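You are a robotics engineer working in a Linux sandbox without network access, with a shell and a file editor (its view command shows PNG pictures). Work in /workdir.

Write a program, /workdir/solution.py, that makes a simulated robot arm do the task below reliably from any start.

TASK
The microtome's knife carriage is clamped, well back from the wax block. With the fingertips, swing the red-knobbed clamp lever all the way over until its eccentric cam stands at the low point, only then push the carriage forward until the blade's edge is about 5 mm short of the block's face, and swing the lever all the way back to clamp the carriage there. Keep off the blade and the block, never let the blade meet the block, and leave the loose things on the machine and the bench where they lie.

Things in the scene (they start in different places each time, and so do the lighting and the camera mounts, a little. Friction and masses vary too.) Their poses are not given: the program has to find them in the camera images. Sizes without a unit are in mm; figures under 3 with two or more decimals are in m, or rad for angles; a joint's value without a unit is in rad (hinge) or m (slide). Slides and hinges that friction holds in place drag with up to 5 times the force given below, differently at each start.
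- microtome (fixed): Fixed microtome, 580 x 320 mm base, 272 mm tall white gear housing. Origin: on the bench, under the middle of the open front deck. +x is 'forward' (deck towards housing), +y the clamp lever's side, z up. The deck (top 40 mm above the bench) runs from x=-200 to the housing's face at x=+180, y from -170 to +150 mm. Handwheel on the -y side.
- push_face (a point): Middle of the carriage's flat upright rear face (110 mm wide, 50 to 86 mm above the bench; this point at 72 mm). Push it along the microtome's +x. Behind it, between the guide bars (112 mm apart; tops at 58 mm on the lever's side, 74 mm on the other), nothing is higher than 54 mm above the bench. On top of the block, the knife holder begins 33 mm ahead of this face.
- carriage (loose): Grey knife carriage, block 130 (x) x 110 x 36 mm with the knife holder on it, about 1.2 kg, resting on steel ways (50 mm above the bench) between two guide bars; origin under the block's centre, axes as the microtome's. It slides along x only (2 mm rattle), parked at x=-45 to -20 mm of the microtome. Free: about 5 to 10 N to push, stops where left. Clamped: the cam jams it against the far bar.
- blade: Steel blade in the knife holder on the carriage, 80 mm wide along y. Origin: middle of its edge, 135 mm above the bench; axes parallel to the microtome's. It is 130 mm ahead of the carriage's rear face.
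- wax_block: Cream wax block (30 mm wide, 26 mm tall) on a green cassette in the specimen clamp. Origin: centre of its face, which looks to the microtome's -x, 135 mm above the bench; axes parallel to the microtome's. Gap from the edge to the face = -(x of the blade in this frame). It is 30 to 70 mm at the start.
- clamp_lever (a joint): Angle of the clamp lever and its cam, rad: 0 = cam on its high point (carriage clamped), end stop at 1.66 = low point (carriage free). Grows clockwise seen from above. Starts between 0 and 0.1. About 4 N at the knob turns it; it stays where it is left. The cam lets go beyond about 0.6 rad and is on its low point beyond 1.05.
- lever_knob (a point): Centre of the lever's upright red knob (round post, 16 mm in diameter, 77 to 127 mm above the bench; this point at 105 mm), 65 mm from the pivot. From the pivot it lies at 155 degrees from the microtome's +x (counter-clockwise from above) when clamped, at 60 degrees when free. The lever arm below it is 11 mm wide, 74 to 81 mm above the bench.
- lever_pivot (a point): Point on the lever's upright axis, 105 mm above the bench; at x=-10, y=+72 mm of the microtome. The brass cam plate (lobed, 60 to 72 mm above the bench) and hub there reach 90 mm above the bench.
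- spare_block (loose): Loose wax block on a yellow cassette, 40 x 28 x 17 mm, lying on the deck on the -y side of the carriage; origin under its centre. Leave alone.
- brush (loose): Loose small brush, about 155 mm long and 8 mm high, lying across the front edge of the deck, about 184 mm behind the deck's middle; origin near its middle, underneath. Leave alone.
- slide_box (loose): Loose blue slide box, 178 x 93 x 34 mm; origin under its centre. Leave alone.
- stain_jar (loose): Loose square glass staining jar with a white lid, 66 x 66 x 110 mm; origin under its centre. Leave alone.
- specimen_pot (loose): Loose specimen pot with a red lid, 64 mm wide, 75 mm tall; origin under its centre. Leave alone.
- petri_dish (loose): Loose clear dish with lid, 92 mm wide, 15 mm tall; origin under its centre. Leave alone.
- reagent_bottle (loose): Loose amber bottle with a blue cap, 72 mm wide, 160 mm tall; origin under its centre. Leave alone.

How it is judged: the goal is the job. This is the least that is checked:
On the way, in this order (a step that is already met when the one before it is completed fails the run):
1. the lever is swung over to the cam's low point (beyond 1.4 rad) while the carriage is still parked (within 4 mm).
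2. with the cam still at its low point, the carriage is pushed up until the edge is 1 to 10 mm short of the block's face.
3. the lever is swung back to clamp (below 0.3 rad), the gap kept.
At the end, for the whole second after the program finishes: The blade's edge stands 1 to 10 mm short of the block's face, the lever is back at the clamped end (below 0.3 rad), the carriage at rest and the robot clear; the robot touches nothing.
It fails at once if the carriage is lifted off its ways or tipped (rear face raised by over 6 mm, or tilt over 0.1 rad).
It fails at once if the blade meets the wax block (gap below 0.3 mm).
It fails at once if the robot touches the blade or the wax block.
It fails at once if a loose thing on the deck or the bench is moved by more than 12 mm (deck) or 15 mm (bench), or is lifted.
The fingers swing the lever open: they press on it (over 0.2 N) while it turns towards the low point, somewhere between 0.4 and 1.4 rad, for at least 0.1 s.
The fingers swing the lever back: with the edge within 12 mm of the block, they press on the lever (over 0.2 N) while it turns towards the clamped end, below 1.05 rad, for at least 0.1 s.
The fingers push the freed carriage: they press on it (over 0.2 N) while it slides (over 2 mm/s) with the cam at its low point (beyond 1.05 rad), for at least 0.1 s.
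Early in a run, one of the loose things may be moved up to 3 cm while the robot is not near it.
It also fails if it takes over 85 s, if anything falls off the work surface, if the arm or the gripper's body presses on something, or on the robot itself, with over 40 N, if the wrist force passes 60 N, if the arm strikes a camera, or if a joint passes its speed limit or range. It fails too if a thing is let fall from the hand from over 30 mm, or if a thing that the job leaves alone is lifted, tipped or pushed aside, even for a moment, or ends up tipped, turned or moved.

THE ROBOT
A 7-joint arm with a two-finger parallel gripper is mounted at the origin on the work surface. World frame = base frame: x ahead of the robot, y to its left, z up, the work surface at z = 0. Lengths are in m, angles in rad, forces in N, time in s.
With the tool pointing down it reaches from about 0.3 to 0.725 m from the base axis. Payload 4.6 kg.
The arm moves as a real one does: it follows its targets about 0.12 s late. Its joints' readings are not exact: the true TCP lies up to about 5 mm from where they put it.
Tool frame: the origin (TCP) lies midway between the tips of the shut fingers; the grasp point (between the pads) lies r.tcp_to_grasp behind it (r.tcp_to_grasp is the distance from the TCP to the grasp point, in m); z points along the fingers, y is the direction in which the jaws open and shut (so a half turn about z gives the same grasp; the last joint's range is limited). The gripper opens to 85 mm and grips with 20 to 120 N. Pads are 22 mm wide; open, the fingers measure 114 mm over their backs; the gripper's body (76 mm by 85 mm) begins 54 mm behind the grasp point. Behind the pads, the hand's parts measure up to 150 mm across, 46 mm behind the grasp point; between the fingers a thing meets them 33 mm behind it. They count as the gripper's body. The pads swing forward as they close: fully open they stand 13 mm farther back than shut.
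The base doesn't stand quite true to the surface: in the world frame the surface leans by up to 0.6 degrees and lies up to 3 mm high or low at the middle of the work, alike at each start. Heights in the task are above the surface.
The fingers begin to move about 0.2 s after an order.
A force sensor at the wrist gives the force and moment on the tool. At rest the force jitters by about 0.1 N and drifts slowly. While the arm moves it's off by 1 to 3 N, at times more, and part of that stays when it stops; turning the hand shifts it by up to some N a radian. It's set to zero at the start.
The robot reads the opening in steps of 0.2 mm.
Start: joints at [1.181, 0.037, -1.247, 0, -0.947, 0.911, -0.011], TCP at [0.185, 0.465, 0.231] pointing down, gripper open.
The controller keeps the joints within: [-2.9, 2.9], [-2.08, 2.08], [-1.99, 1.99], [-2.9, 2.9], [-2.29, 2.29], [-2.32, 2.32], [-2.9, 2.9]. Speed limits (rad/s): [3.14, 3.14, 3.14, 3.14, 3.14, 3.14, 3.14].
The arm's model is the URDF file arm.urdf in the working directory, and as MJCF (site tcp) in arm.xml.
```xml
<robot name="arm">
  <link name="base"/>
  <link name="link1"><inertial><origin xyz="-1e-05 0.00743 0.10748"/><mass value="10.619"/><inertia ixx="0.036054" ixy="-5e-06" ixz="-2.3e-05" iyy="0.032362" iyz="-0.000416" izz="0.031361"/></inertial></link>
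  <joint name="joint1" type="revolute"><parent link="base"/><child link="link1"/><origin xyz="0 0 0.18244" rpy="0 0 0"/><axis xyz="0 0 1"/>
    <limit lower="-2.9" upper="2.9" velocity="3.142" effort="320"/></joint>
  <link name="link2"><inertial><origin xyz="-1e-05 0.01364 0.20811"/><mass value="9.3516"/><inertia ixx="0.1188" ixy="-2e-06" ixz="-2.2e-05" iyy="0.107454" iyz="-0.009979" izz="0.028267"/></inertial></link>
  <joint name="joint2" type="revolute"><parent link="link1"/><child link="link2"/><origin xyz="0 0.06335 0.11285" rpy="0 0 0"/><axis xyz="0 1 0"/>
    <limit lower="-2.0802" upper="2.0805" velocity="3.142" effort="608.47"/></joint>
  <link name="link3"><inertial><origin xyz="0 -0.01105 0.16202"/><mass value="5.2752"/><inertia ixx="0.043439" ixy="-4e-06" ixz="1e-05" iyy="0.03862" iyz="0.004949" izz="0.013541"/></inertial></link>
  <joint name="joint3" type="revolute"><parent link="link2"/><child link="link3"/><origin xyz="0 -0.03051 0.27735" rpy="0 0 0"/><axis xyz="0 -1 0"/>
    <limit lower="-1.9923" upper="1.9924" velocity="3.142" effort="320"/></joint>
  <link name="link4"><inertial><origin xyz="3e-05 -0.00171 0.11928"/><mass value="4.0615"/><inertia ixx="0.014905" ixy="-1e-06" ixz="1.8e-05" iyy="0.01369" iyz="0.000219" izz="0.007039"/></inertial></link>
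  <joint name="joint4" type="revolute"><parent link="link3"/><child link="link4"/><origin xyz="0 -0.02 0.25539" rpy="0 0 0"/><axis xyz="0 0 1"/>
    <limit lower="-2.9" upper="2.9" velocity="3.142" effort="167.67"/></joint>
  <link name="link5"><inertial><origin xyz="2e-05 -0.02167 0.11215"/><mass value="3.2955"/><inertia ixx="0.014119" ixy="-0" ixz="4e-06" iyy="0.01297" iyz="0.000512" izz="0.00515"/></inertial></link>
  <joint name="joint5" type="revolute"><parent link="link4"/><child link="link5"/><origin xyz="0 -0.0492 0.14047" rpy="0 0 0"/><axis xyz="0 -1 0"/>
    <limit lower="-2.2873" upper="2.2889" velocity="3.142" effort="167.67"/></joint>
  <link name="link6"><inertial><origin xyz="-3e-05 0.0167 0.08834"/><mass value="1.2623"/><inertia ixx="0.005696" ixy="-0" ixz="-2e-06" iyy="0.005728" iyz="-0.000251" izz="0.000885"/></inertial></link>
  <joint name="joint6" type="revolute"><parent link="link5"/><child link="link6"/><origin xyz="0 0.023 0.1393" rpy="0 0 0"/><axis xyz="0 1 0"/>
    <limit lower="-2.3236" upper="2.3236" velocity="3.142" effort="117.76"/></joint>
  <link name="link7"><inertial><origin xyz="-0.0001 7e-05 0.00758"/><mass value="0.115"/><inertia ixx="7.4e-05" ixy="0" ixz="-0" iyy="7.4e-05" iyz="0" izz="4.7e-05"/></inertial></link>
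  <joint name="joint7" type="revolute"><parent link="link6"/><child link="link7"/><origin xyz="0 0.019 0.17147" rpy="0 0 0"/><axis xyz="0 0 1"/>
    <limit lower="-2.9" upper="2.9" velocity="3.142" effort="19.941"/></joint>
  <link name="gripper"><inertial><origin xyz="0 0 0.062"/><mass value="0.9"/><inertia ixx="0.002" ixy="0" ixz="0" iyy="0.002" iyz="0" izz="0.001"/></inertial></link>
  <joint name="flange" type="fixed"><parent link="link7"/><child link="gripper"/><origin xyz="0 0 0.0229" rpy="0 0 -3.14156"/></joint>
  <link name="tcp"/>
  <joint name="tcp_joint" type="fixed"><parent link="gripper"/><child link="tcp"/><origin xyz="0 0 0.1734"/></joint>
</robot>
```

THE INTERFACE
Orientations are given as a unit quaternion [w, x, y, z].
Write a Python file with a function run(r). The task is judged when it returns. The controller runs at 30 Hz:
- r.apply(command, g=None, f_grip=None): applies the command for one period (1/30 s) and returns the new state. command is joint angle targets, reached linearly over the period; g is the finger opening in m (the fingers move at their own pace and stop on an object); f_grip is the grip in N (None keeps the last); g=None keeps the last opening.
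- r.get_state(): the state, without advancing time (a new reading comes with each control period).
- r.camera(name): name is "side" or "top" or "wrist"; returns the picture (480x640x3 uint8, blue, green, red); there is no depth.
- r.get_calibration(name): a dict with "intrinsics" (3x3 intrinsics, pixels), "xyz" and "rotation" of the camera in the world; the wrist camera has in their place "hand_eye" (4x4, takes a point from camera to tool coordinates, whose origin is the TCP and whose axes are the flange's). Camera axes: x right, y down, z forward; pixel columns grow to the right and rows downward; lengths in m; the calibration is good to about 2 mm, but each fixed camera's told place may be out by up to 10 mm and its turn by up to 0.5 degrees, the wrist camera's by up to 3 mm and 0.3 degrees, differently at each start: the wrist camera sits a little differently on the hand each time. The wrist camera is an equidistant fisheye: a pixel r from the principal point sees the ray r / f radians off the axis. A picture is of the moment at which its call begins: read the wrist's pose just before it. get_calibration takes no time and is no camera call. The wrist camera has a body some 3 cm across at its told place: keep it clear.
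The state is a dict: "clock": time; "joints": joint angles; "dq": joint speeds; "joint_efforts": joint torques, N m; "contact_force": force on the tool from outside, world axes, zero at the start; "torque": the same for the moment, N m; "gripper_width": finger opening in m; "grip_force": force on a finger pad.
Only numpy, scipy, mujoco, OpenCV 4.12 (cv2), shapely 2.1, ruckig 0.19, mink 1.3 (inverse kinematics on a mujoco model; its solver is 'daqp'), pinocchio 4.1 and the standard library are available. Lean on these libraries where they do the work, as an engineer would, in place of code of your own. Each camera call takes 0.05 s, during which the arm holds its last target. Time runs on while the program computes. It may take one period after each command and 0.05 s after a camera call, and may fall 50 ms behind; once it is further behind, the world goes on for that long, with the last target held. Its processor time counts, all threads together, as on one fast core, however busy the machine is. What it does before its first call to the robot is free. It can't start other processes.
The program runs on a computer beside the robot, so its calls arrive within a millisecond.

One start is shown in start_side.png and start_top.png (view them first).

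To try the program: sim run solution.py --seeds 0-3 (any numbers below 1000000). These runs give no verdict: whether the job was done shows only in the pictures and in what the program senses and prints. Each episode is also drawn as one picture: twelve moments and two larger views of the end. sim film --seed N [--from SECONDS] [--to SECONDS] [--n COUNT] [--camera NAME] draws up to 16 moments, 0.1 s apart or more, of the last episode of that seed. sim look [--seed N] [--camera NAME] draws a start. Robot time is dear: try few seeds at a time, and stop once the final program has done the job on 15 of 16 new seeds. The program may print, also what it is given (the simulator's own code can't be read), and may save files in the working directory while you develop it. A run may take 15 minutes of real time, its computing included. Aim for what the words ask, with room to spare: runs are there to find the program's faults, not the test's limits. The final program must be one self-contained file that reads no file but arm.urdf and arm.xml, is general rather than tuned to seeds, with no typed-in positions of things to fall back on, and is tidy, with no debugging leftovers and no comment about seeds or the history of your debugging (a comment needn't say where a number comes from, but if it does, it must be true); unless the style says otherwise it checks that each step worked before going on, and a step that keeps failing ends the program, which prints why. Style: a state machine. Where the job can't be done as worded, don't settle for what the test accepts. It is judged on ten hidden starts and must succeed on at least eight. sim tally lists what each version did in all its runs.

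View /workdir/start_side.png

View /workdir/start_top.png

```bash
cd /workdir; ls -la; cat arm.xml; sim --help; nproc
```

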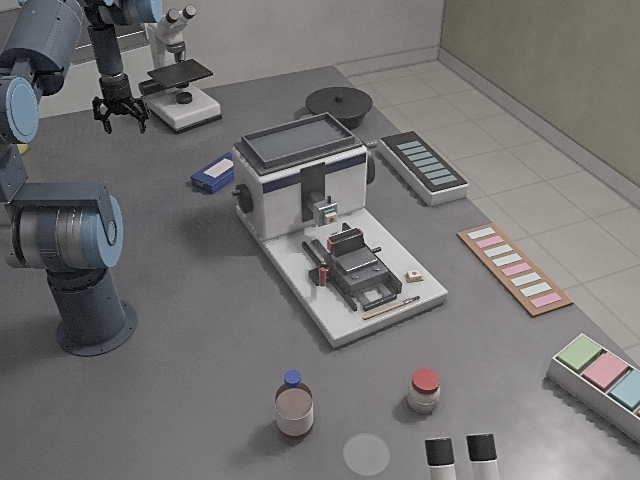

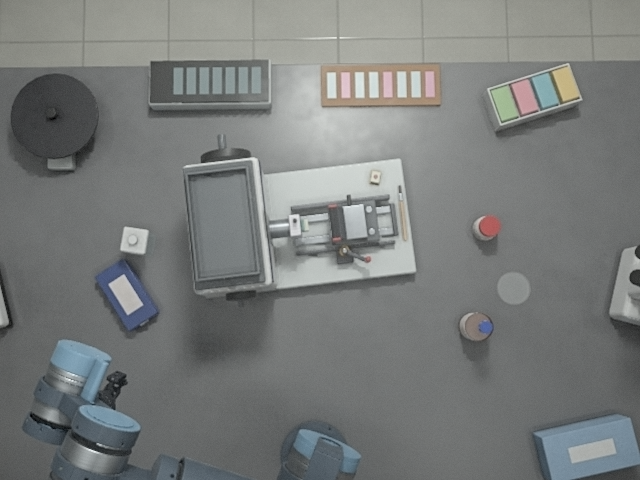

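```text
total 832
drwxr-xr-x  3 agent agent   4096 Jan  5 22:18 .
drwxr-xr-x 23 root  root    4096 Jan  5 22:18 ..
-rw-r--r--  1 agent agent   3485 Jan  1  1970 arm.urdf
-rw-r--r--  1 agent agent   2422 Jan  1  1970 arm.xml
drwxr-xr-x  2 agent agent   4096 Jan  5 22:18 pics
-rw-r--r--  1 agent agent 444925 Jan  1  1970 start_side.png
-rw-r--r--  1 agent agent 383976 Jan  1  1970 start_top.png
<mujoco model="arm">
  <compiler angle="radian" eulerseq="XYZ"/>
  <worldbody>
    <body name="link1" pos="0 0 0.18244" euler="0 0 0">
      <joint name="joint1" axis="0 0 1" range="-2.9 2.9" armature="2.44"/>
      <inertial pos="-1e-05 0.00743 0.10748" mass="10.619" fullinertia="0.036054 0.032362 0.031361 -5e-06 -2.3e-05 -0.000416"/>
      <body name="link2" pos="0 0.06335 0.11285" euler="0 0 0">
        <joint name="joint2" axis="0 1 0" range="-2.0802 2.0805" armature="5.05"/>
        <inertial pos="-1e-05 0.01364 0.20811" mass="9.3516" fullinertia="0.1188 0.107454 0.028267 -2e-06 -2.2e-05 -0.009979"/>
        <body name="link3" pos="0 -0.03051 0.27735" euler="0 0 0">
          <joint name="joint3" axis="0 -1 0" range="-1.9923 1.9924" armature="2.29"/>
          <inertial pos="0 -0.01105 0.16202" mass="5.2752" fullinertia="0.043439 0.03862 0.013541 -4e-06 1e-05 0.004949"/>
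          <body name="link4" pos="0 -0.02 0.25539" euler="0 0 0">
            <joint name="joint4" axis="0 0 1" range="-2.9 2.9" armature="4.25"/>
            <inertial pos="3e-05 -0.00171 0.11928" mass="4.0615" fullinertia="0.014905 0.01369 0.007039 -1e-06 1.8e-05 0.000219"/>
            <body name="link5" pos="0 -0.0492 0.14047" euler="0 0 0">
              <joint name="joint5" axis="0 -1 0" range="-2.2873 2.2889" armature="2.46"/>
              <inertial pos="2e-05 -0.02167 0.11215" mass="3.2955" fullinertia="0.014119 0.01297 0.00515 -0 4e-06 0.000512"/>
              <body name="link6" pos="0 0.023 0.1393" euler="0 0 0">
                <joint name="joint6" axis="0 1 0" range="-2.3236 2.3236" armature="0.734"/>
                <inertial pos="-3e-05 0.0167 0.08834" mass="1.2623" fullinertia="0.005696 0.005728 0.000885 -0 -2e-06 -0.000251"/>
                <body name="link7" pos="0 0.019 0.17147" euler="0 0 0">
                  <joint name="joint7" axis="0 0 1" range="-2.9 2.9" armature="0.155"/>
                  <inertial pos="-0.0001 7e-05 0.00758" mass="0.115" fullinertia="7.4e-05 7.4e-05 4.7e-05 0 -0 0"/>
                  <body name="gripper" pos="0 0 0.0229" euler="0 0 -3.14156">
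                    <inertial pos="0 0 0.062" mass="0.9" diaginertia="0.002 0.002 0.001"/>
                    <site name="tcp" pos="0 0 0.1734"/>
                  </body>
                </body>
              </body>
            </body>
          </body>
        </body>
      </body>
    </body>
  </worldbody>
</mujoco>usage: sim [-h] {run,look,film,tally} ...

positional arguments:
  {run,look,film,tally}

options:
  -h, --help            show this help message and exit
4
```

```bash
cd /workdir; for c in run look film tally; do sim $c --help; done
cat > probe0.py <<'E'
import numpy as np, cv2, pickle, time, os
def run(r):
    s=r.get_state(); print(s, r.tcp_to_grasp, [a for a in dir(r) if not a.startswith('_')])
    d={}
    for n in ('side','top','wrist'):
        c=r.get_calibration(n); print(n,c); d[n]=(r.camera(n),c)
    os.makedirs('d',exist_ok=True)
    pickle.dump(d,open('d/p0_%d.pkl'%(abs(d['top'][1]['xyz'][0])*1e7),'wb'))
E
sim run probe0.py --seeds 0-5; ls d pics
```

```text
usage: sim run [-h] [--seeds SEEDS] [--film] program

positional arguments:
  program

options:
  -h, --help     show this help message and exit
  --seeds SEEDS
  --film
usage: sim look [-h] [--seed SEED] [--camera CAMERA]

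options:
  -h, --help       show this help message and exit
  --seed SEED
  --camera CAMERA
usage: sim film [-h] [--seed SEED] [--from START] [--to STOP] [--n N]
                [--camera CAMERA]

options:
  -h, --help       show this help message and exit
  --seed SEED
  --from START
  --to STOP
  --n N
  --camera CAMERA
usage: sim tally [-h] [program]

positional arguments:
  program

options:
  -h, --help  show this help message and exit
seed 0: ran (1.45 s)
  peaks (forces smoothed over 0.04 s; joint_speed as a share of its limit): {'wrist_N': 0.04, 'joint_speed': 0.0}
  printed:
    {'clock': 0.0, 'joints': array([ 1.18068116e+00,  3.71146372e-02, -1.24700636e+00,  6.40260084e-05,
           -9.47188366e-01,  9.10655454e-01, -1.12697765e-02]), 'dq': array([-3.86268092e-03, -2.32405146e-03, -2.38496815e-03, -3.41207613e-05,
            2.30040663e-03,  5.60082064e-03,  4.43980559e-04]), 'joint_efforts': array([ 4.05415736e-01, -5.56063611e+01,  5.26267661e+01, -2.39699868e+00,
            7.09611259e+00,  1.04132056e-02,  1.36159104e-02]), 'contact_force': array([0., 0., 0.]), 'torque': array([-0.00198619, -0.00128474, -0.00298755]), 'grip_force': 0.0, 'gripper_width': 0.085332} 0.0187 ['MotionError', 'apply', 'camera', 'get_calibration', 'get_state', 'tcp_to_grasp']
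    side {'intrinsics': array([[620.46760036,   0.        , 311.64725346],
           [  0.        , 620.46760036, 238.48902749],
           [  0.        ,   0.        ,   1.        ]]), 'xyz': array([ 0.1159753 , -1.13035023,  1.06495265]), 'rotation': array([-0.42366736,  0.88768294, -0.16023448,  0.08276402])}
    top {'intrinsics': array([[627.95367345,   0.        , 319.15675521],
           [  0.        , 627.95367345, 254.88150392],
           [  0.        ,   0.        ,   1.        ]]), 'xyz': array([ 0.36513397, -0.01720574,  1.71914447]), 'rotation': array([ 0.04101804, -0.70229973,  0.70951202, -0.04105238])}
    wrist {'intrinsics': array([[371.64829954,   0.        , 319.83153368],
           [  0.        , 371.64829954, 236.72268266],
           [  0.        ,   0.        ,   1.        ]]), 'hand_eye': array([[-3.38256703e-04, -9.50055980e-01, -3.12079348e-01,
             7.94852368e-02],
           [ 9.99999939e-01, -2.94707571e-04, -1.86708903e-04,
             1.15471003e-02],
           [ 8.54117631e-05, -3.12079393e-01,  9.50056022e-01,
            -1.42327605e-01],
           [ 0.00000000e+00,  0.00000000e+00,  0.00000000e+00,
             1.00000000e+00]])}
seed 1: ran (1.45 s)
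  peaks (forces smoothed over 0.04 s; joint_speed as a share of its limit): {'wrist_N': 0.04, 'joint_speed': 0.0}
  printed:
    {'clock': 0.0, 'joints': array([ 1.18070060e+00,  3.71324585e-02, -1.24703348e+00,  4.46696658e-05,
           -9.47182873e-01,  9.10706889e-01, -1.13082128e-02]), 'dq': array([-0.00332681, -0.00096313,  0.00460649,  0.00313606,  0.0027604 ,
            0.00281924,  0.00149385]), 'joint_efforts': array([ 4.07397296e-01, -5.55916164e+01,  5.26338544e+01, -2.37944678e+00,
            7.10924697e+00,  1.60761996e-02,  1.33850482e-02]), 'contact_force': array([0., 0., 0.]), 'torque': array([ 0.00294814, -0.00674522,  0.00199564]), 'grip_force': 0.0, 'gripper_width': 0.085332} 0.0187 ['MotionError', 'apply', 'camera', 'get_calibration', 'get_state', 'tcp_to_grasp']
    side {'intrinsics': array([[620.46760036,   0.        , 311.64725346],
           [  0.        , 620.46760036, 238.48902749],
           [  0.        ,   0.        ,   1.        ]]), 'xyz': array([ 0.1151552 , -1.11611392,  1.0809346 ]), 'rotation': array([-0.41953977,  0.8870899 , -0.17702941,  0.07562058])}
    top {'intrinsics': array([[627.95367345,   0.        , 319.15675521],
           [  0.        , 627.95367345, 254.88150392],
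           [  0.        ,   0.        ,   1.        ]]), 'xyz': array([ 0.34163038, -0.00546003,  1.73748651]), 'rotation': array([ 0.04506143, -0.69847036,  0.71304105, -0.04100104])}
    wrist {'intrinsics': array([[371.64829954,   0.        , 319.83153368],
           [  0.        , 371.64829954, 236.72268266],
           [  0.        ,   0.        ,   1.        ]]), 'hand_eye': array([[-3.38256703e-04, -9.50055980e-01, -3.12079348e-01,
             7.94854384e-02],
           [ 9.99999939e-01, -2.94707571e-04, -1.86708903e-04,
             1.15461606e-02],
           [ 8.54117631e-05, -3.12079393e-01,  9.50056022e-01,
            -1.42329175e-01],
           [ 0.00000000e+00,  0.00000000e+00,  0.00000000e+00,
             1.00000000e+00]])}
seed 2: ran (1.45 s)
  peaks (forces smoothed over 0.04 s; joint_speed as a share of its limit): {'wrist_N': 0.04, 'joint_speed': 0.0}
  printed:
    {'clock': 0.0, 'joints': array([ 1.18072678e+00,  3.71331241e-02, -1.24702097e+00,  6.22126180e-05,
           -9.47204030e-01,  9.10722490e-01, -1.12952533e-02]), 'dq': array([ 0.0020862 ,  0.00049897,  0.00284601, -0.00270567,  0.00230803,
            0.00094943,  0.00036108]), 'joint_efforts': array([ 4.05149736e-01, -5.56051504e+01,  5.26118173e+01, -2.39715951e+00,
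            7.10015205e+00,  1.14139068e-02, -2.33280316e-03]), 'contact_force': array([0., 0., 0.]), 'torque': array([ 0.00074248,  0.00387357, -0.00210969]), 'grip_force': 0.0, 'gripper_width': 0.085332} 0.0187 ['MotionError', 'apply', 'camera', 'get_calibration', 'get_state', 'tcp_to_grasp']
    side {'intrinsics': array([[620.46760036,   0.        , 311.64725346],
           [  0.        , 620.46760036, 238.48902749],
           [  0.        ,   0.        ,   1.        ]]), 'xyz': array([ 0.11311509, -1.11059749,  1.1038314 ]), 'rotation': array([-0.41245097,  0.89093474, -0.16819574,  0.08848553])}
    top {'intrinsics': array([[627.95367345,   0.        , 319.15675521],
           [  0.        , 627.95367345, 254.88150392],
           [  0.        ,   0.        ,   1.        ]]), 'xyz': array([0.35630364, 0.00909034, 1.7489779 ]), 'rotation': array([-0.03719919,  0.71012799, -0.70139353,  0.04880131])}
    wrist {'intrinsics': array([[371.64829954,   0.        , 319.83153368],
           [  0.        , 371.64829954, 236.72268266],
           [  0.        ,   0.        ,   1.        ]]), 'hand_eye': array([[-3.38256703e-04, -9.50055980e-01, -3.12079348e-01,
             7.94830581e-02],
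           [ 9.99999939e-01, -2.94707571e-04, -1.86708903e-04,
             1.15472718e-02],
           [ 8.54117631e-05, -3.12079393e-01,  9.50056022e-01,
            -1.42332199e-01],
           [ 0.00000000e+00,  0.00000000e+00,  0.00000000e+00,
             1.00000000e+00]])}
seed 3: ran (1.45 s)
  peaks (forces smoothed over 0.04 s; joint_speed as a share of its limit): {'wrist_N': 0.04, 'joint_speed': 0.0}
  printed:
    {'clock': 0.0, 'joints': array([ 1.18070792e+00,  3.71296252e-02, -1.24704039e+00,  6.00027198e-05,
           -9.47156701e-01,  9.10696643e-01, -1.12891214e-02]), 'dq': array([ 1.73372800e-04,  1.22220382e-03, -7.32430953e-05, -1.85245765e-03,
            5.32637172e-04, -2.19203658e-03, -1.16797915e-04]), 'joint_efforts': array([ 4.20119440e-01, -5.55988539e+01,  5.26195154e+01, -2.41062514e+00,
            7.09976872e+00,  1.99720949e-02,  1.64623280e-02]), 'contact_force': array([0., 0., 0.]), 'torque': array([-0.00196212, -0.0027277 , -0.00417112]), 'grip_force': 0.0, 'gripper_width': 0.085332} 0.0187 ['MotionError', 'apply', 'camera', 'get_calibration', 'get_state', 'tcp_to_grasp']
    side {'intrinsics': array([[620.46760036,   0.        , 311.64725346],
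           [  0.        , 620.46760036, 238.48902749],
           [  0.        ,   0.        ,   1.        ]]), 'xyz': array([ 0.09541046, -1.10266387,  1.06738201]), 'rotation': array([-0.41837655,  0.8885858 , -0.16562341,  0.08913597])}
    top {'intrinsics': array([[627.95367345,   0.        , 319.15675521],
           [  0.        , 627.95367345, 254.88150392],
           [  0.        ,   0.        ,   1.        ]]), 'xyz': array([ 0.36993785, -0.00665735,  1.74692633]), 'rotation': array([-0.03612301,  0.71446075, -0.69794181,  0.03343949])}
    wrist {'intrinsics': array([[371.64829954,   0.        , 319.83153368],
           [  0.        , 371.64829954, 236.72268266],
           [  0.        ,   0.        ,   1.        ]]), 'hand_eye': array([[-3.38256703e-04, -9.50055980e-01, -3.12079348e-01,
             7.94846686e-02],
           [ 9.99999939e-01, -2.94707571e-04, -1.86708903e-04,
             1.15472927e-02],
           [ 8.54117631e-05, -3.12079393e-01,  9.50056022e-01,
            -1.42328476e-01],
           [ 0.00000000e+00,  0.00000000e+00,  0.00000000e+00,
             1.00000000e+00]])}
seed 4: ran (1.45 s)
  peaks (forces smoothed over 0.04 s; joint_speed as a share of its limit): {'wrist_N': 0.04, 'joint_speed': 0.0}
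  printed:
    {'clock': 0.0, 'joints': array([ 1.18070518e+00,  3.71332772e-02, -1.24702646e+00,  7.55952221e-05,
           -9.47178816e-01,  9.10695317e-01, -1.13313202e-02]), 'dq': array([-0.00125767, -0.00243369, -0.00103242,  0.00083013,  0.00193809,
           -0.00069641, -0.0001263 ]), 'joint_efforts': array([ 4.10441124e-01, -5.56170833e+01,  5.26141272e+01, -2.39445551e+00,
            7.09306118e+00,  3.08249912e-02, -5.90470247e-03]), 'contact_force': array([0., 0., 0.]), 'torque': array([ 0.00774752, -0.00556459,  0.00831995]), 'grip_force': 0.0, 'gripper_width': 0.085332} 0.0187 ['MotionError', 'apply', 'camera', 'get_calibration', 'get_state', 'tcp_to_grasp']
    side {'intrinsics': array([[620.46760036,   0.        , 311.64725346],
           [  0.        , 620.46760036, 238.48902749],
           [  0.        ,   0.        ,   1.        ]]), 'xyz': array([ 0.13013848, -1.14577434,  1.09547508]), 'rotation': array([-0.41926624,  0.89266818, -0.14860551,  0.07263433])}
    top {'intrinsics': array([[627.95367345,   0.        , 319.15675521],
           [  0.        , 627.95367345, 254.88150392],
           [  0.        ,   0.        ,   1.        ]]), 'xyz': array([ 0.34500466, -0.01836746,  1.73682524]), 'rotation': array([-0.04941547,  0.70917221, -0.70219074,  0.03951021])}
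    wrist {'intrinsics': array([[371.64829954,   0.        , 319.83153368],
           [  0.        , 371.64829954, 236.72268266],
           [  0.        ,   0.        ,   1.        ]]), 'hand_eye': array([[-3.38256703e-04, -9.50055980e-01, -3.12079348e-01,
             7.94862784e-02],
           [ 9.99999939e-01, -2.94707571e-04, -1.86708903e-04,
             1.15453196e-02],
           [ 8.54117631e-05, -3.12079393e-01,  9.50056022e-01,
            -1.42329092e-01],
           [ 0.00000000e+00,  0.00000000e+00,  0.00000000e+00,
             1.00000000e+00]])}
seed 5: ran (1.45 s)
  peaks (forces smoothed over 0.04 s; joint_speed as a share of its limit): {'wrist_N': 0.04, 'joint_speed': 0.0}
  printed:
    {'clock': 0.0, 'joints': array([ 1.18070938e+00,  3.71126578e-02, -1.24703152e+00,  3.03479518e-05,
           -9.47175122e-01,  9.10670883e-01, -1.13372100e-02]), 'dq': array([-1.99555326e-03, -4.05473051e-03,  1.76427960e-03, -9.12463543e-05,
            2.14791317e-03, -4.58415896e-03, -2.25094242e-03]), 'joint_efforts': array([ 4.16591097e-01, -5.56206646e+01,  5.26276409e+01, -2.41741204e+00,
            7.09040046e+00,  7.75208690e-03,  1.96329954e-02]), 'contact_force': array([0., 0., 0.]), 'torque': array([-0.00065475,  0.00175257,  0.00280939]), 'grip_force': 0.0, 'gripper_width': 0.085332} 0.0187 ['MotionError', 'apply', 'camera', 'get_calibration', 'get_state', 'tcp_to_grasp']
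    side {'intrinsics': array([[620.46760036,   0.        , 311.64725346],
           [  0.        , 620.46760036, 238.48902749],
           [  0.        ,   0.        ,   1.        ]]), 'xyz': array([ 0.0952281 , -1.11906494,  1.08696224]), 'rotation': array([-0.42640375,  0.88346172, -0.17752323,  0.07849034])}
    top {'intrinsics': array([[627.95367345,   0.        , 319.15675521],
           [  0.        , 627.95367345, 254.88150392],
           [  0.        ,   0.        ,   1.        ]]), 'xyz': array([0.35557113, 0.00448948, 1.72680198]), 'rotation': array([ 0.03601992, -0.69946985,  0.71239955, -0.04394748])}
    wrist {'intrinsics': array([[371.64829954,   0.        , 319.83153368],
           [  0.        , 371.64829954, 236.72268266],
           [  0.        ,   0.        ,   1.        ]]), 'hand_eye': array([[-3.38256703e-04, -9.50055980e-01, -3.12079348e-01,
             7.94828749e-02],
           [ 9.99999939e-01, -2.94707571e-04, -1.86708903e-04,
             1.15479685e-02],
           [ 8.54117631e-05, -3.12079393e-01,  9.50056022e-01,
            -1.42331102e-01],
           [ 0.00000000e+00,  0.00000000e+00,  0.00000000e+00,
             1.00000000e+00]])}
6 run
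d:
p0_3416303.pkl
p0_3450046.pkl
p0_3555711.pkl
p0_3563036.pkl
p0_3651339.pkl
p0_3699378.pkl

pics:
```

```bash
cd /workdir; cat > v.py <<'E'
import pickle,glob,cv2,numpy as np
D=[pickle.load(open(f,'rb')) for f in sorted(glob.glob('d/p0*'))]
t=[d['top'][0] for d in D]
cv2.imwrite('a.png',np.vstack([np.hstack(t[:3]),np.hstack(t[3:])]))
d=D[4]
cv2.imwrite('b.png',np.vstack([np.hstack([cv2.resize(d['top'][0][150:300,240:440],(800,600),interpolation=cv2.INTER_CUBIC),cv2.resize(d['side'][0][190:340,250:450],(800,600),interpolation=cv2.INTER_CUBIC)]),np.hstack([cv2.resize(d['wrist'][0],(800,600)),cv2.resize(D[0]['side'][0],(800,600))])]))
E
python3 v.py; sim look --seed 7 --camera top
```

View /workdir/a.png

View /workdir/b.png

```text
picture: /workdir/pics/look_1.png
```

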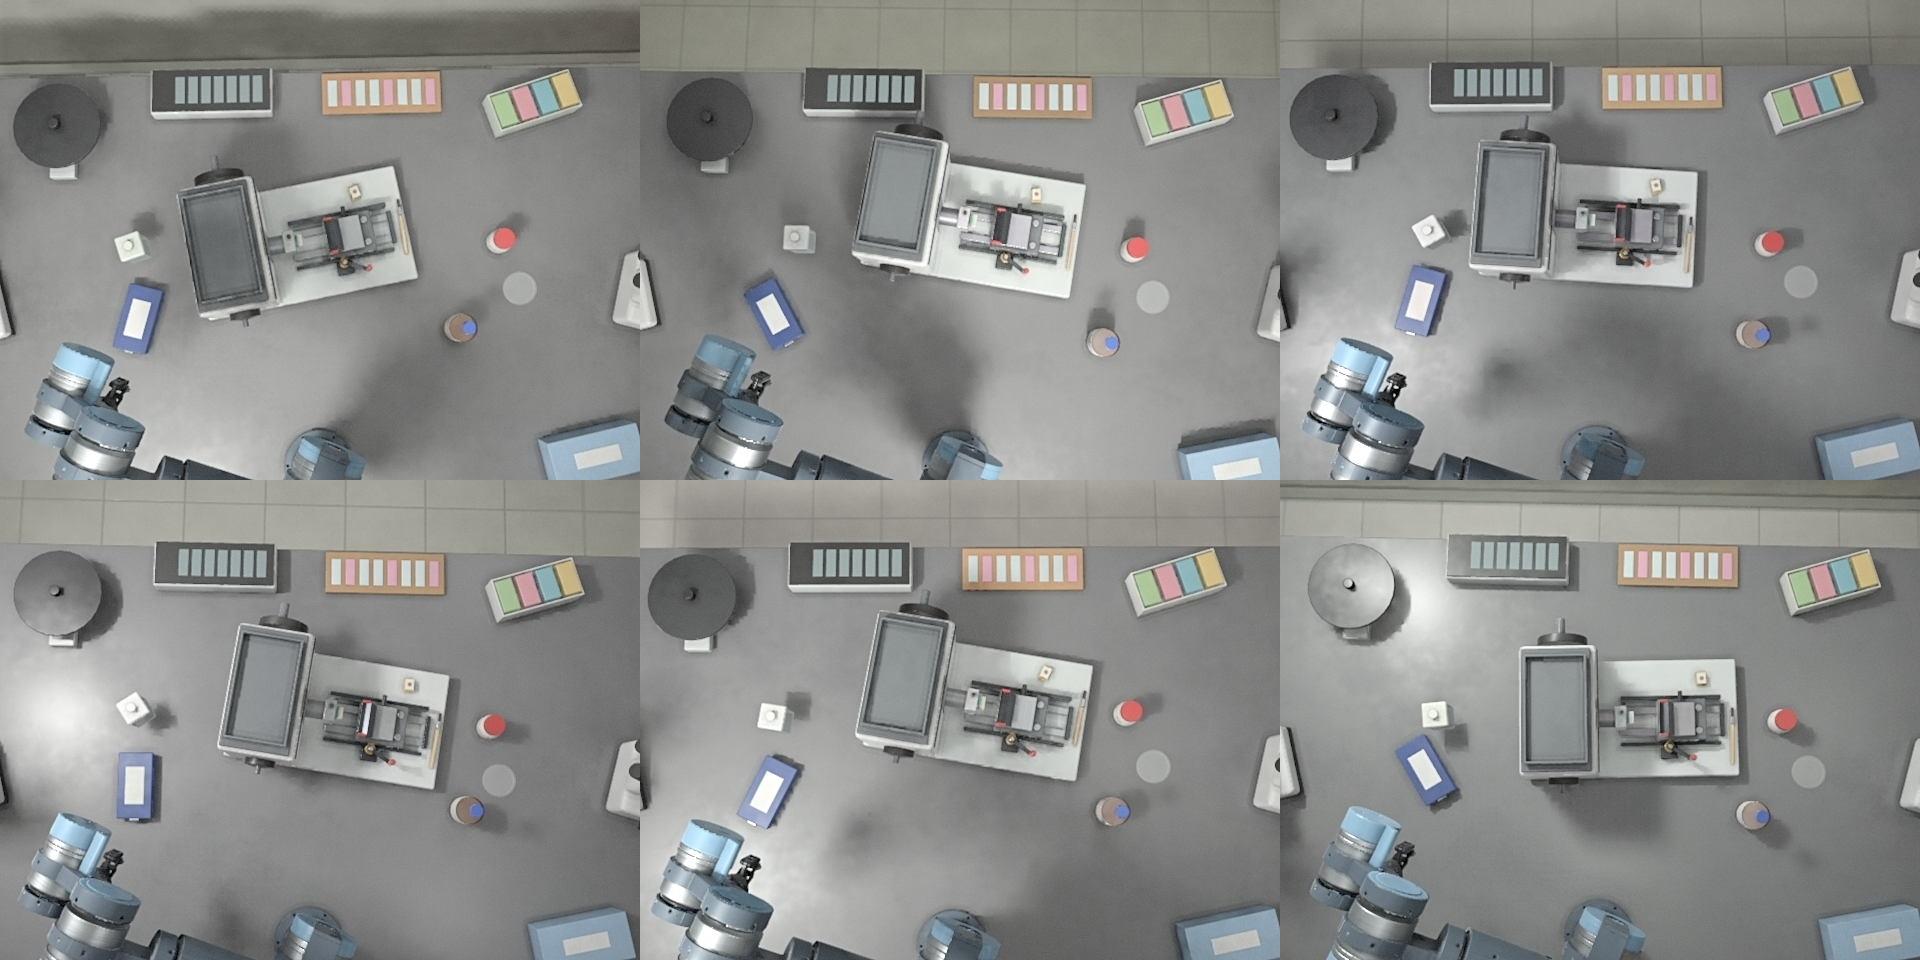

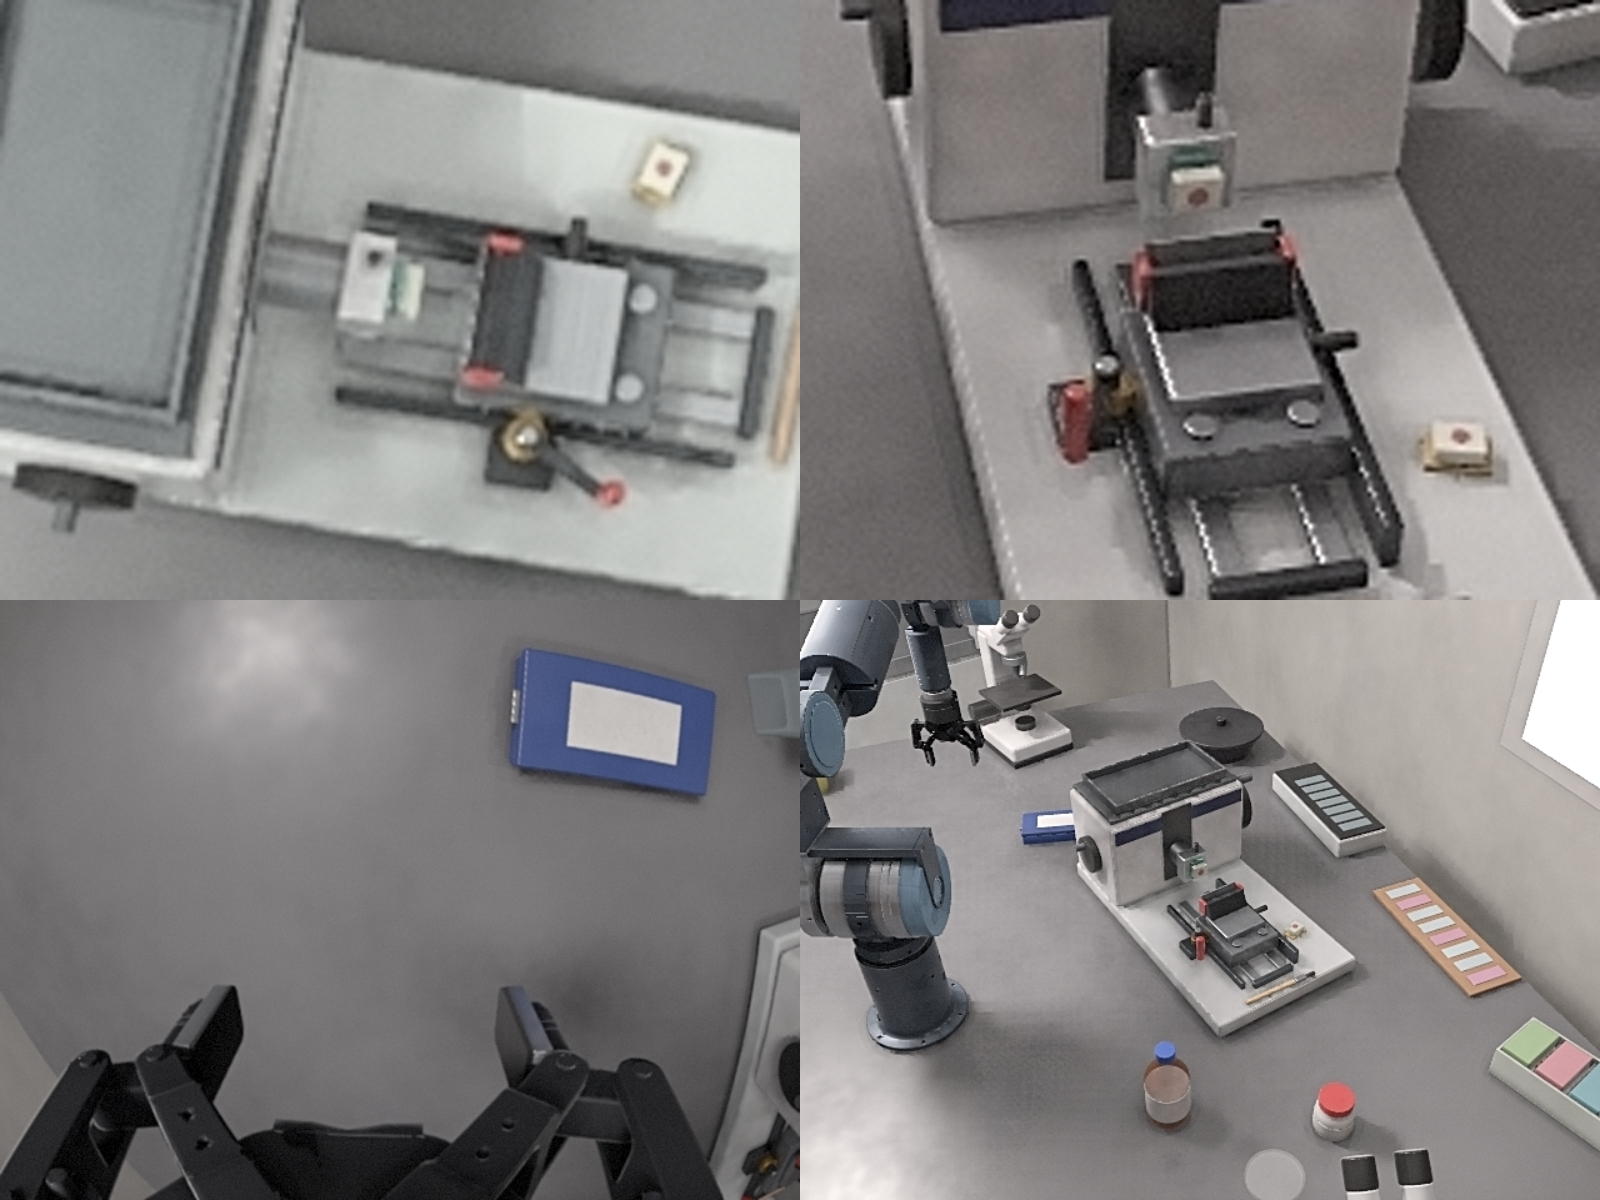

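```bash
cd /workdir; cat > base.py <<'E'
import cv2
import mink
import mujoco
import numpy as np
from ruckig import InputParameter, Ruckig, Trajectory
from scipy.spatial.transform import Rotation
cv2.setNumThreads(1)
DT=1/30
def pose(xyz, yaw=0.0):
    T=np.eye(4); T[:3,:3]=Rotation.from_euler('z',yaw).as_matrix(); T[:3,3]=xyz; return T
def transform(T,p): return np.asarray(p)@T[:3,:3].T+T[:3,3]
DOWN=np.diag([1.,-1,-1,1])
class View:
    def __init__(s,image,K,T,fisheye): s.image,s.K,s.T,s.fisheye=image,K,T,fisheye
    def project(s,p):
        c=transform(np.linalg.inv(s.T),p)
        if s.fisheye:
            rho=np.maximum(np.hypot(c[...,0],c[...,1]),1e-9); k=np.arctan2(rho,c[...,2])/rho
        else: k=1/c[...,2]
        return c[...,:2]*k[...,None]*s.K[0,0]+s.K[:2,2]
    def sample(s,p):
        uv=s.project(p).astype(np.float32)
        return cv2.remap(s.image,uv,None,cv2.INTER_LINEAR)
    def plan(s,F,xs,ys,z):
        X,Y=np.meshgrid(xs,ys)
        return s.sample(transform(F,np.dstack([X,Y,np.full_like(X,z)])))
def fixed(img,c):
    T=pose(c['xyz']); T[:3,:3]=Rotation.from_quat(np.roll(c['rotation'],-1)).as_matrix()
    return View(img,c['intrinsics'],T,False)
def coarse(v):
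    def match(centre,yaw,half,step):
        g=np.arange(-half,half,step); F=pose(centre,yaw)
        im=np.log(cv2.cvtColor(v.plan(F,g,g,.04),cv2.COLOR_BGR2GRAY).astype(np.float32)+30)
        tx=np.arange(-.225,.15,step); ty=np.arange(-.195,.175,step)
        X,Y=np.meshgrid(tx,ty)
        t=((X>-.2)&(Y>-.17)&(Y<.15)).astype(np.float32)
        t[(X>-.16)&(X<.11)&(abs(Y)<.068)]=0
        _,sc,_,(i,j)=cv2.minMaxLoc(cv2.matchTemplate(im,t,cv2.TM_CCOEFF_NORMED))
        return sc,tuple(transform(F,[g[i]-tx[0],g[j]-ty[0],0])),yaw
    sc,c,yaw=max(match([.5,0,0],y,.55,.008) for y in np.radians(np.arange(-180,180,5)))
    sc,c,yaw=max(match(c,yaw+y,.26,.002) for y in np.radians(np.arange(-4,4.1,.5)))
    return sc,c,yaw
class Arm:
    def __init__(s,r):
        s.model=mujoco.MjModel.from_xml_path('arm.xml'); s.cfg=mink.Configuration(s.model); s.meas=mink.Configuration(s.model)
        s.task=mink.FrameTask('tcp','site',1.0,0.5); s.post=mink.PostureTask(s.model,np.array([0,1,1,5,1,1,0])*2e-3)
        s.limits=[mink.ConfigurationLimit(s.model)]
        s.r=r; s.state=r.get_state(); s.cfg.update(s.state['joints']); s.post.set_target(s.state['joints'])
        T=s.tcp(); s.target=np.r_[T[:3,3],np.arctan2(T[1,0],T[0,0])]
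    def tcp(s):
        s.meas.update(s.state['joints']); return s.meas.get_transform_frame_to_world('tcp','site').as_matrix()
    def step(s,t,g=None):
        s.target=np.array(t); s.task.set_target(mink.SE3.from_matrix(pose(t[:3],t[3])@DOWN))
        for _ in range(2):
            s.cfg.integrate_inplace(mink.solve_ik(s.cfg,[s.task,s.post],DT,'daqp',damping=1e-3*0+1e-4,limits=s.limits),DT)
        s.state=s.r.apply(s.cfg.q,g)
    def move(s,goal,v=.3):
        a=s.target.copy(); d=np.array(goal)-a; L=max(np.linalg.norm(d[:3]),abs(d[3])*.25,1e-6)
        i=InputParameter(1); i.current_position=[0]; i.target_position=[L]; i.max_velocity=[v]; i.max_acceleration=[.7]; i.max_jerk=[4]
        tr=Trajectory(1); Ruckig(1).calculate(i,tr)
        for t in np.arange(DT,tr.duration+DT,DT): s.step(a+d*tr.at_time(min(t,tr.duration))[0][0]/L)
    def hold(s,t,g=None):
        for _ in range(round(t/DT)): s.step(s.target,g)
    def look(s):
        s.hold(.5); c=s.r.get_calibration('wrist'); s.state=s.r.get_state(); T=s.tcp()@c['hand_eye']
        return View(s.r.camera('wrist'),c['intrinsics'],T,True)
E
cat > v.py <<'E'
from base import *
import pickle,glob,time
o=[]
for f in sorted(glob.glob('d/p0*')):
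    v=fixed(*pickle.load(open(f,'rb'))['top']); t=time.time(); sc,c,y=coarse(v); print(sc,c,np.degrees(y),time.time()-t)
    im=v.plan(pose(c,y),np.arange(-.25,.25,.001),np.arange(.2,-.2,-.001),.04); cv2.rectangle(im,(50,50),(430,370),(0,255,0)); o.append(im)
cv2.imwrite('a.png',np.vstack([np.hstack(o[:3]),np.hstack(o[3:])]))
E
python3 v.py
```

View /workdir/a.png

```text
0.6621845364570618 (np.float64(0.5943701694329269), np.float64(-0.04019749307309309), np.float64(0.0)) 100.5 0.21371960639953613
0.5778139233589172 (np.float64(0.623522583001754), np.float64(-0.11731891916256787), np.float64(0.0)) 81.0 0.16203808784484863
0.6519214510917664 (np.float64(0.6215754662949585), np.float64(-0.07892254184735673), np.float64(0.0)) 85.5 0.15289020538330078
0.614502489566803 (np.float64(0.6003193903324003), np.float64(-0.15592167807663138), np.float64(0.0)) 81.5 0.15581083297729492
0.6338598132133484 (np.float64(0.6186082305975105), np.float64(-0.15695468436233578), np.float64(0.0)) 79.5 0.1605520248413086
0.6534239649772644 (np.float64(0.5820445711657831), np.float64(-0.1740426676089471), np.float64(0.0)) 92.5 0.15483999252319336
```

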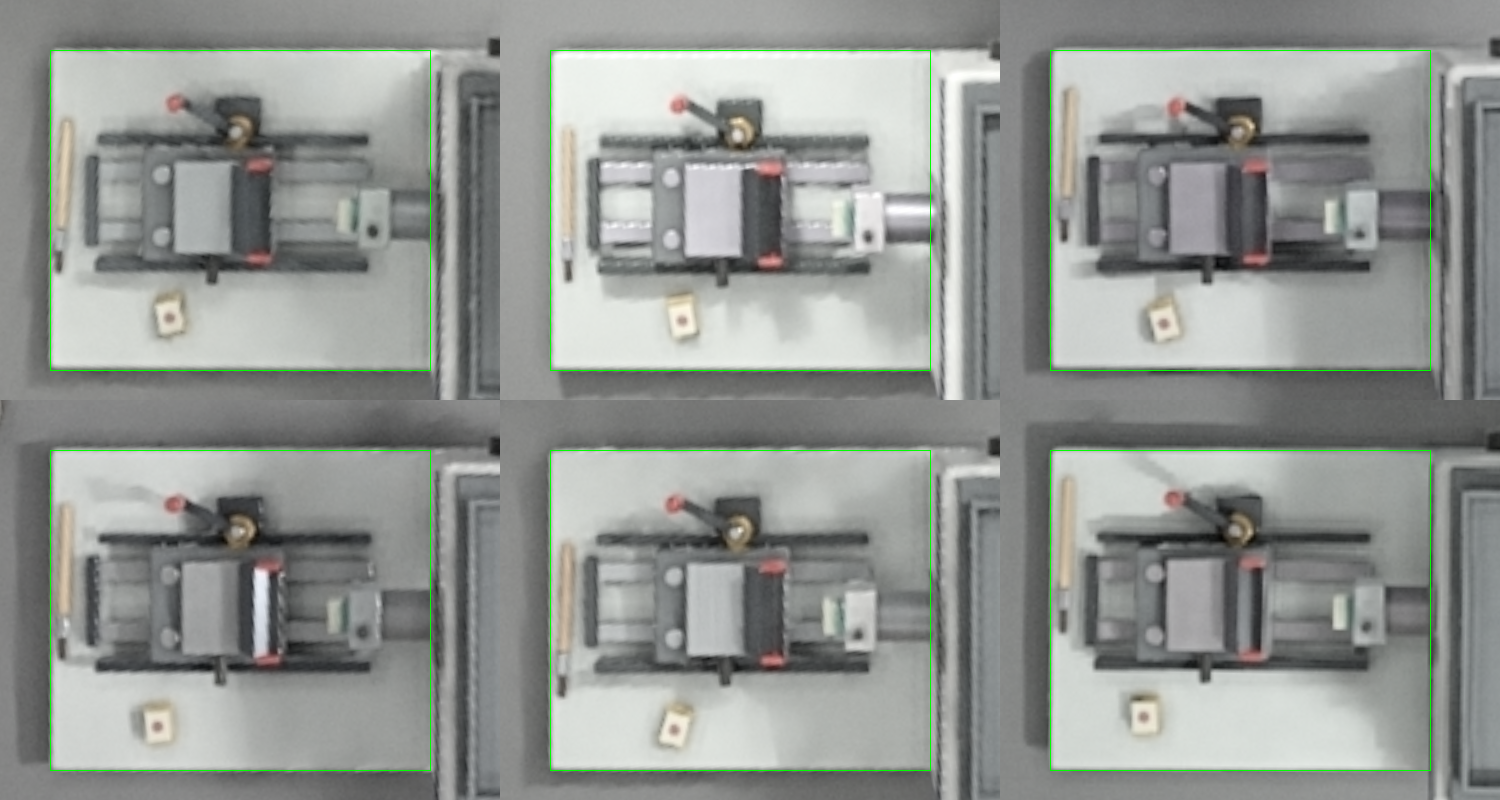

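```bash
cd /workdir; (cat base.py; cat <<'E'
import pickle
def run(r):
    a=Arm(r); c=r.get_calibration('top'); sc,cen,yaw=coarse(fixed(r.camera('top'),c)); F=pose(cen,yaw)
    t=a.target.copy(); t[2]=.35; a.move(t); V=[]
    a.move(np.r_[transform(F,[-.1,.1,.35]),yaw])
    for p in [(-.1,.1,.27),(-.1,0,.27),(-.13,.09,.17),(-.17,0,.17),(-.06,0,.18),(-.02,0,.18),(0.01,0,.18)]:
        a.move(np.r_[transform(F,p),yaw]); v=a.look(); V.append((v.image,v.K,v.T)); print(a.state['clock'],a.state['joints'].round(2),((a.tcp()[:3,3]-a.target[:3])*1e3).round(2),a.state['contact_force'].round(2))
    pickle.dump((F,V),open('d/p1_%d.pkl'%(c['xyz'][0]*1e7),'wb'))
E
) > probe1.py; sim run probe1.py --seeds 0-2
cat > v.py <<'E'
from base import *
import pickle,glob,time
F,V=pickle.load(open(sorted(glob.glob('d/p1*'))[0],'rb'))
o=[v[0] for v in V]
cv2.imwrite('a.png',np.vstack([np.hstack(o[1:4]),np.hstack(o[4:])]))
E
python3 v.py
```

View /workdir/a.png

```text
seed 0: ran (15.82 s, 0.12 s of it while the program computed)
  peaks (forces smoothed over 0.04 s; joint_speed as a share of its limit): {'wrist_N': 0.72, 'joint_speed': 0.29}
  printed:
    5.8083 [-0.45  0.22 -0.99  0.   -0.85  1.08 -1.84] [-0.23  0.12 -0.09] [-0.41  0.29 -0.23]
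    7.325 [-0.41  0.57 -0.63  0.   -0.63  1.31 -1.8 ] [ 0.14 -0.08  0.18] [-0.51  0.33 -0.26]
    8.975 [-0.5   0.26 -1.15  0.   -0.82  0.91 -1.88] [-0.23  0.21 -0.12] [-0.42 -0.02 -0.02]
    10.4917 [-0.51  0.6  -0.78 -0.   -0.64  1.12 -1.9 ] [ 0.1  -0.05  0.32] [-0.6   0.12 -0.15]
    12.0417 [-0.35  0.51 -0.87 -0.   -0.69  1.07 -1.74] [-0.11 -0.12 -0.09] [-0.38  0.08 -0.17]
    13.2917 [-0.29  0.49 -0.89 -0.   -0.71  1.06 -1.68] [-0.06 -0.12 -0.04] [-0.33  0.01 -0.05]
    14.475 [-0.24  0.48 -0.9  -0.   -0.71  1.05 -1.63] [-0.04 -0.09 -0.04] [-0.72  0.21 -0.1 ]
seed 1: ran (15.6 s, 0.13 s of it while the program computed)
  peaks (forces smoothed over 0.04 s; joint_speed as a share of its limit): {'wrist_N': 0.72, 'joint_speed': 0.33}
  printed:
    5.5833 [-0.31  0.17 -1.05  0.   -0.88  1.05 -2.06] [-0.14  0.07  0.11] [0.54 1.05 0.54]
    7.1 [-0.23  0.47 -0.73  0.   -0.69  1.24 -1.99] [ 0.22 -0.11  0.43] [0.69 0.85 0.08]
    8.75 [-0.35  0.22 -1.19 -0.   -0.84  0.89 -2.1 ] [-0.11  0.05 -0.03] [0.46 0.73 0.16]
    10.2667 [-0.33  0.56 -0.83 -0.   -0.67  1.09 -2.08] [ 0.03 -0.06  0.2 ] [ 0.29  0.59 -0.16]
    11.8167 [-0.17  0.4  -0.99 -0.   -0.76  1.   -1.93] [-0.07 -0.15 -0.12] [ 0.79  0.5  -0.14]
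    13.0667 [-0.11  0.35 -1.04 -0.   -0.78  0.97 -1.86] [-0.04 -0.15 -0.05] [0.43 0.9  0.33]
    14.25 [-0.06  0.33 -1.06 -0.   -0.79  0.96 -1.81] [-0.02 -0.12 -0.02] [ 0.65  0.94 -0.31]
seed 2: ran (15.78 s, 0.12 s of it while the program computed)
  peaks (forces smoothed over 0.04 s; joint_speed as a share of its limit): {'wrist_N': 0.71, 'joint_speed': 0.3}
  printed:
    5.7667 [-0.47  0.18 -1.03  0.   -0.87  1.06 -1.89] [-0.14  0.1   0.05] [-0.16 -0.21  0.56]
    7.2833 [-0.42  0.51 -0.69  0.   -0.67  1.27 -1.84] [ 0.21 -0.1   0.4 ] [-0.28 -0.12  0.3 ]
    8.9333 [-0.51  0.23 -1.19 -0.   -0.84  0.89 -1.94] [-0.16  0.12 -0.09] [ 0.52 -0.25 -0.15]
    10.45 [-0.52  0.56 -0.83 -0.   -0.67  1.09 -1.94] [ 0.05 -0.05  0.24] [ 0.03 -0.17 -0.42]
    12.0 [-0.36  0.45 -0.93 -0.   -0.73  1.03 -1.78] [-0.1  -0.11 -0.09] [ 0.21 -0.28 -0.03]
    13.25 [-0.3   0.43 -0.96 -0.   -0.74  1.02 -1.72] [-0.08 -0.14 -0.06] [-0.23 -0.2   0.17]
    14.4333 [-0.25  0.42 -0.97 -0.   -0.74  1.01 -1.67] [-0.03 -0.1  -0.01] [ 0.05 -0.09 -0.4 ]
seed 0 drawn, picture: /workdir/pics/film_9_0.png
seed 1 drawn, picture: /workdir/pics/film_9_1.png
seed 2 drawn, picture: /workdir/pics/film_9_2.png
3 run
```

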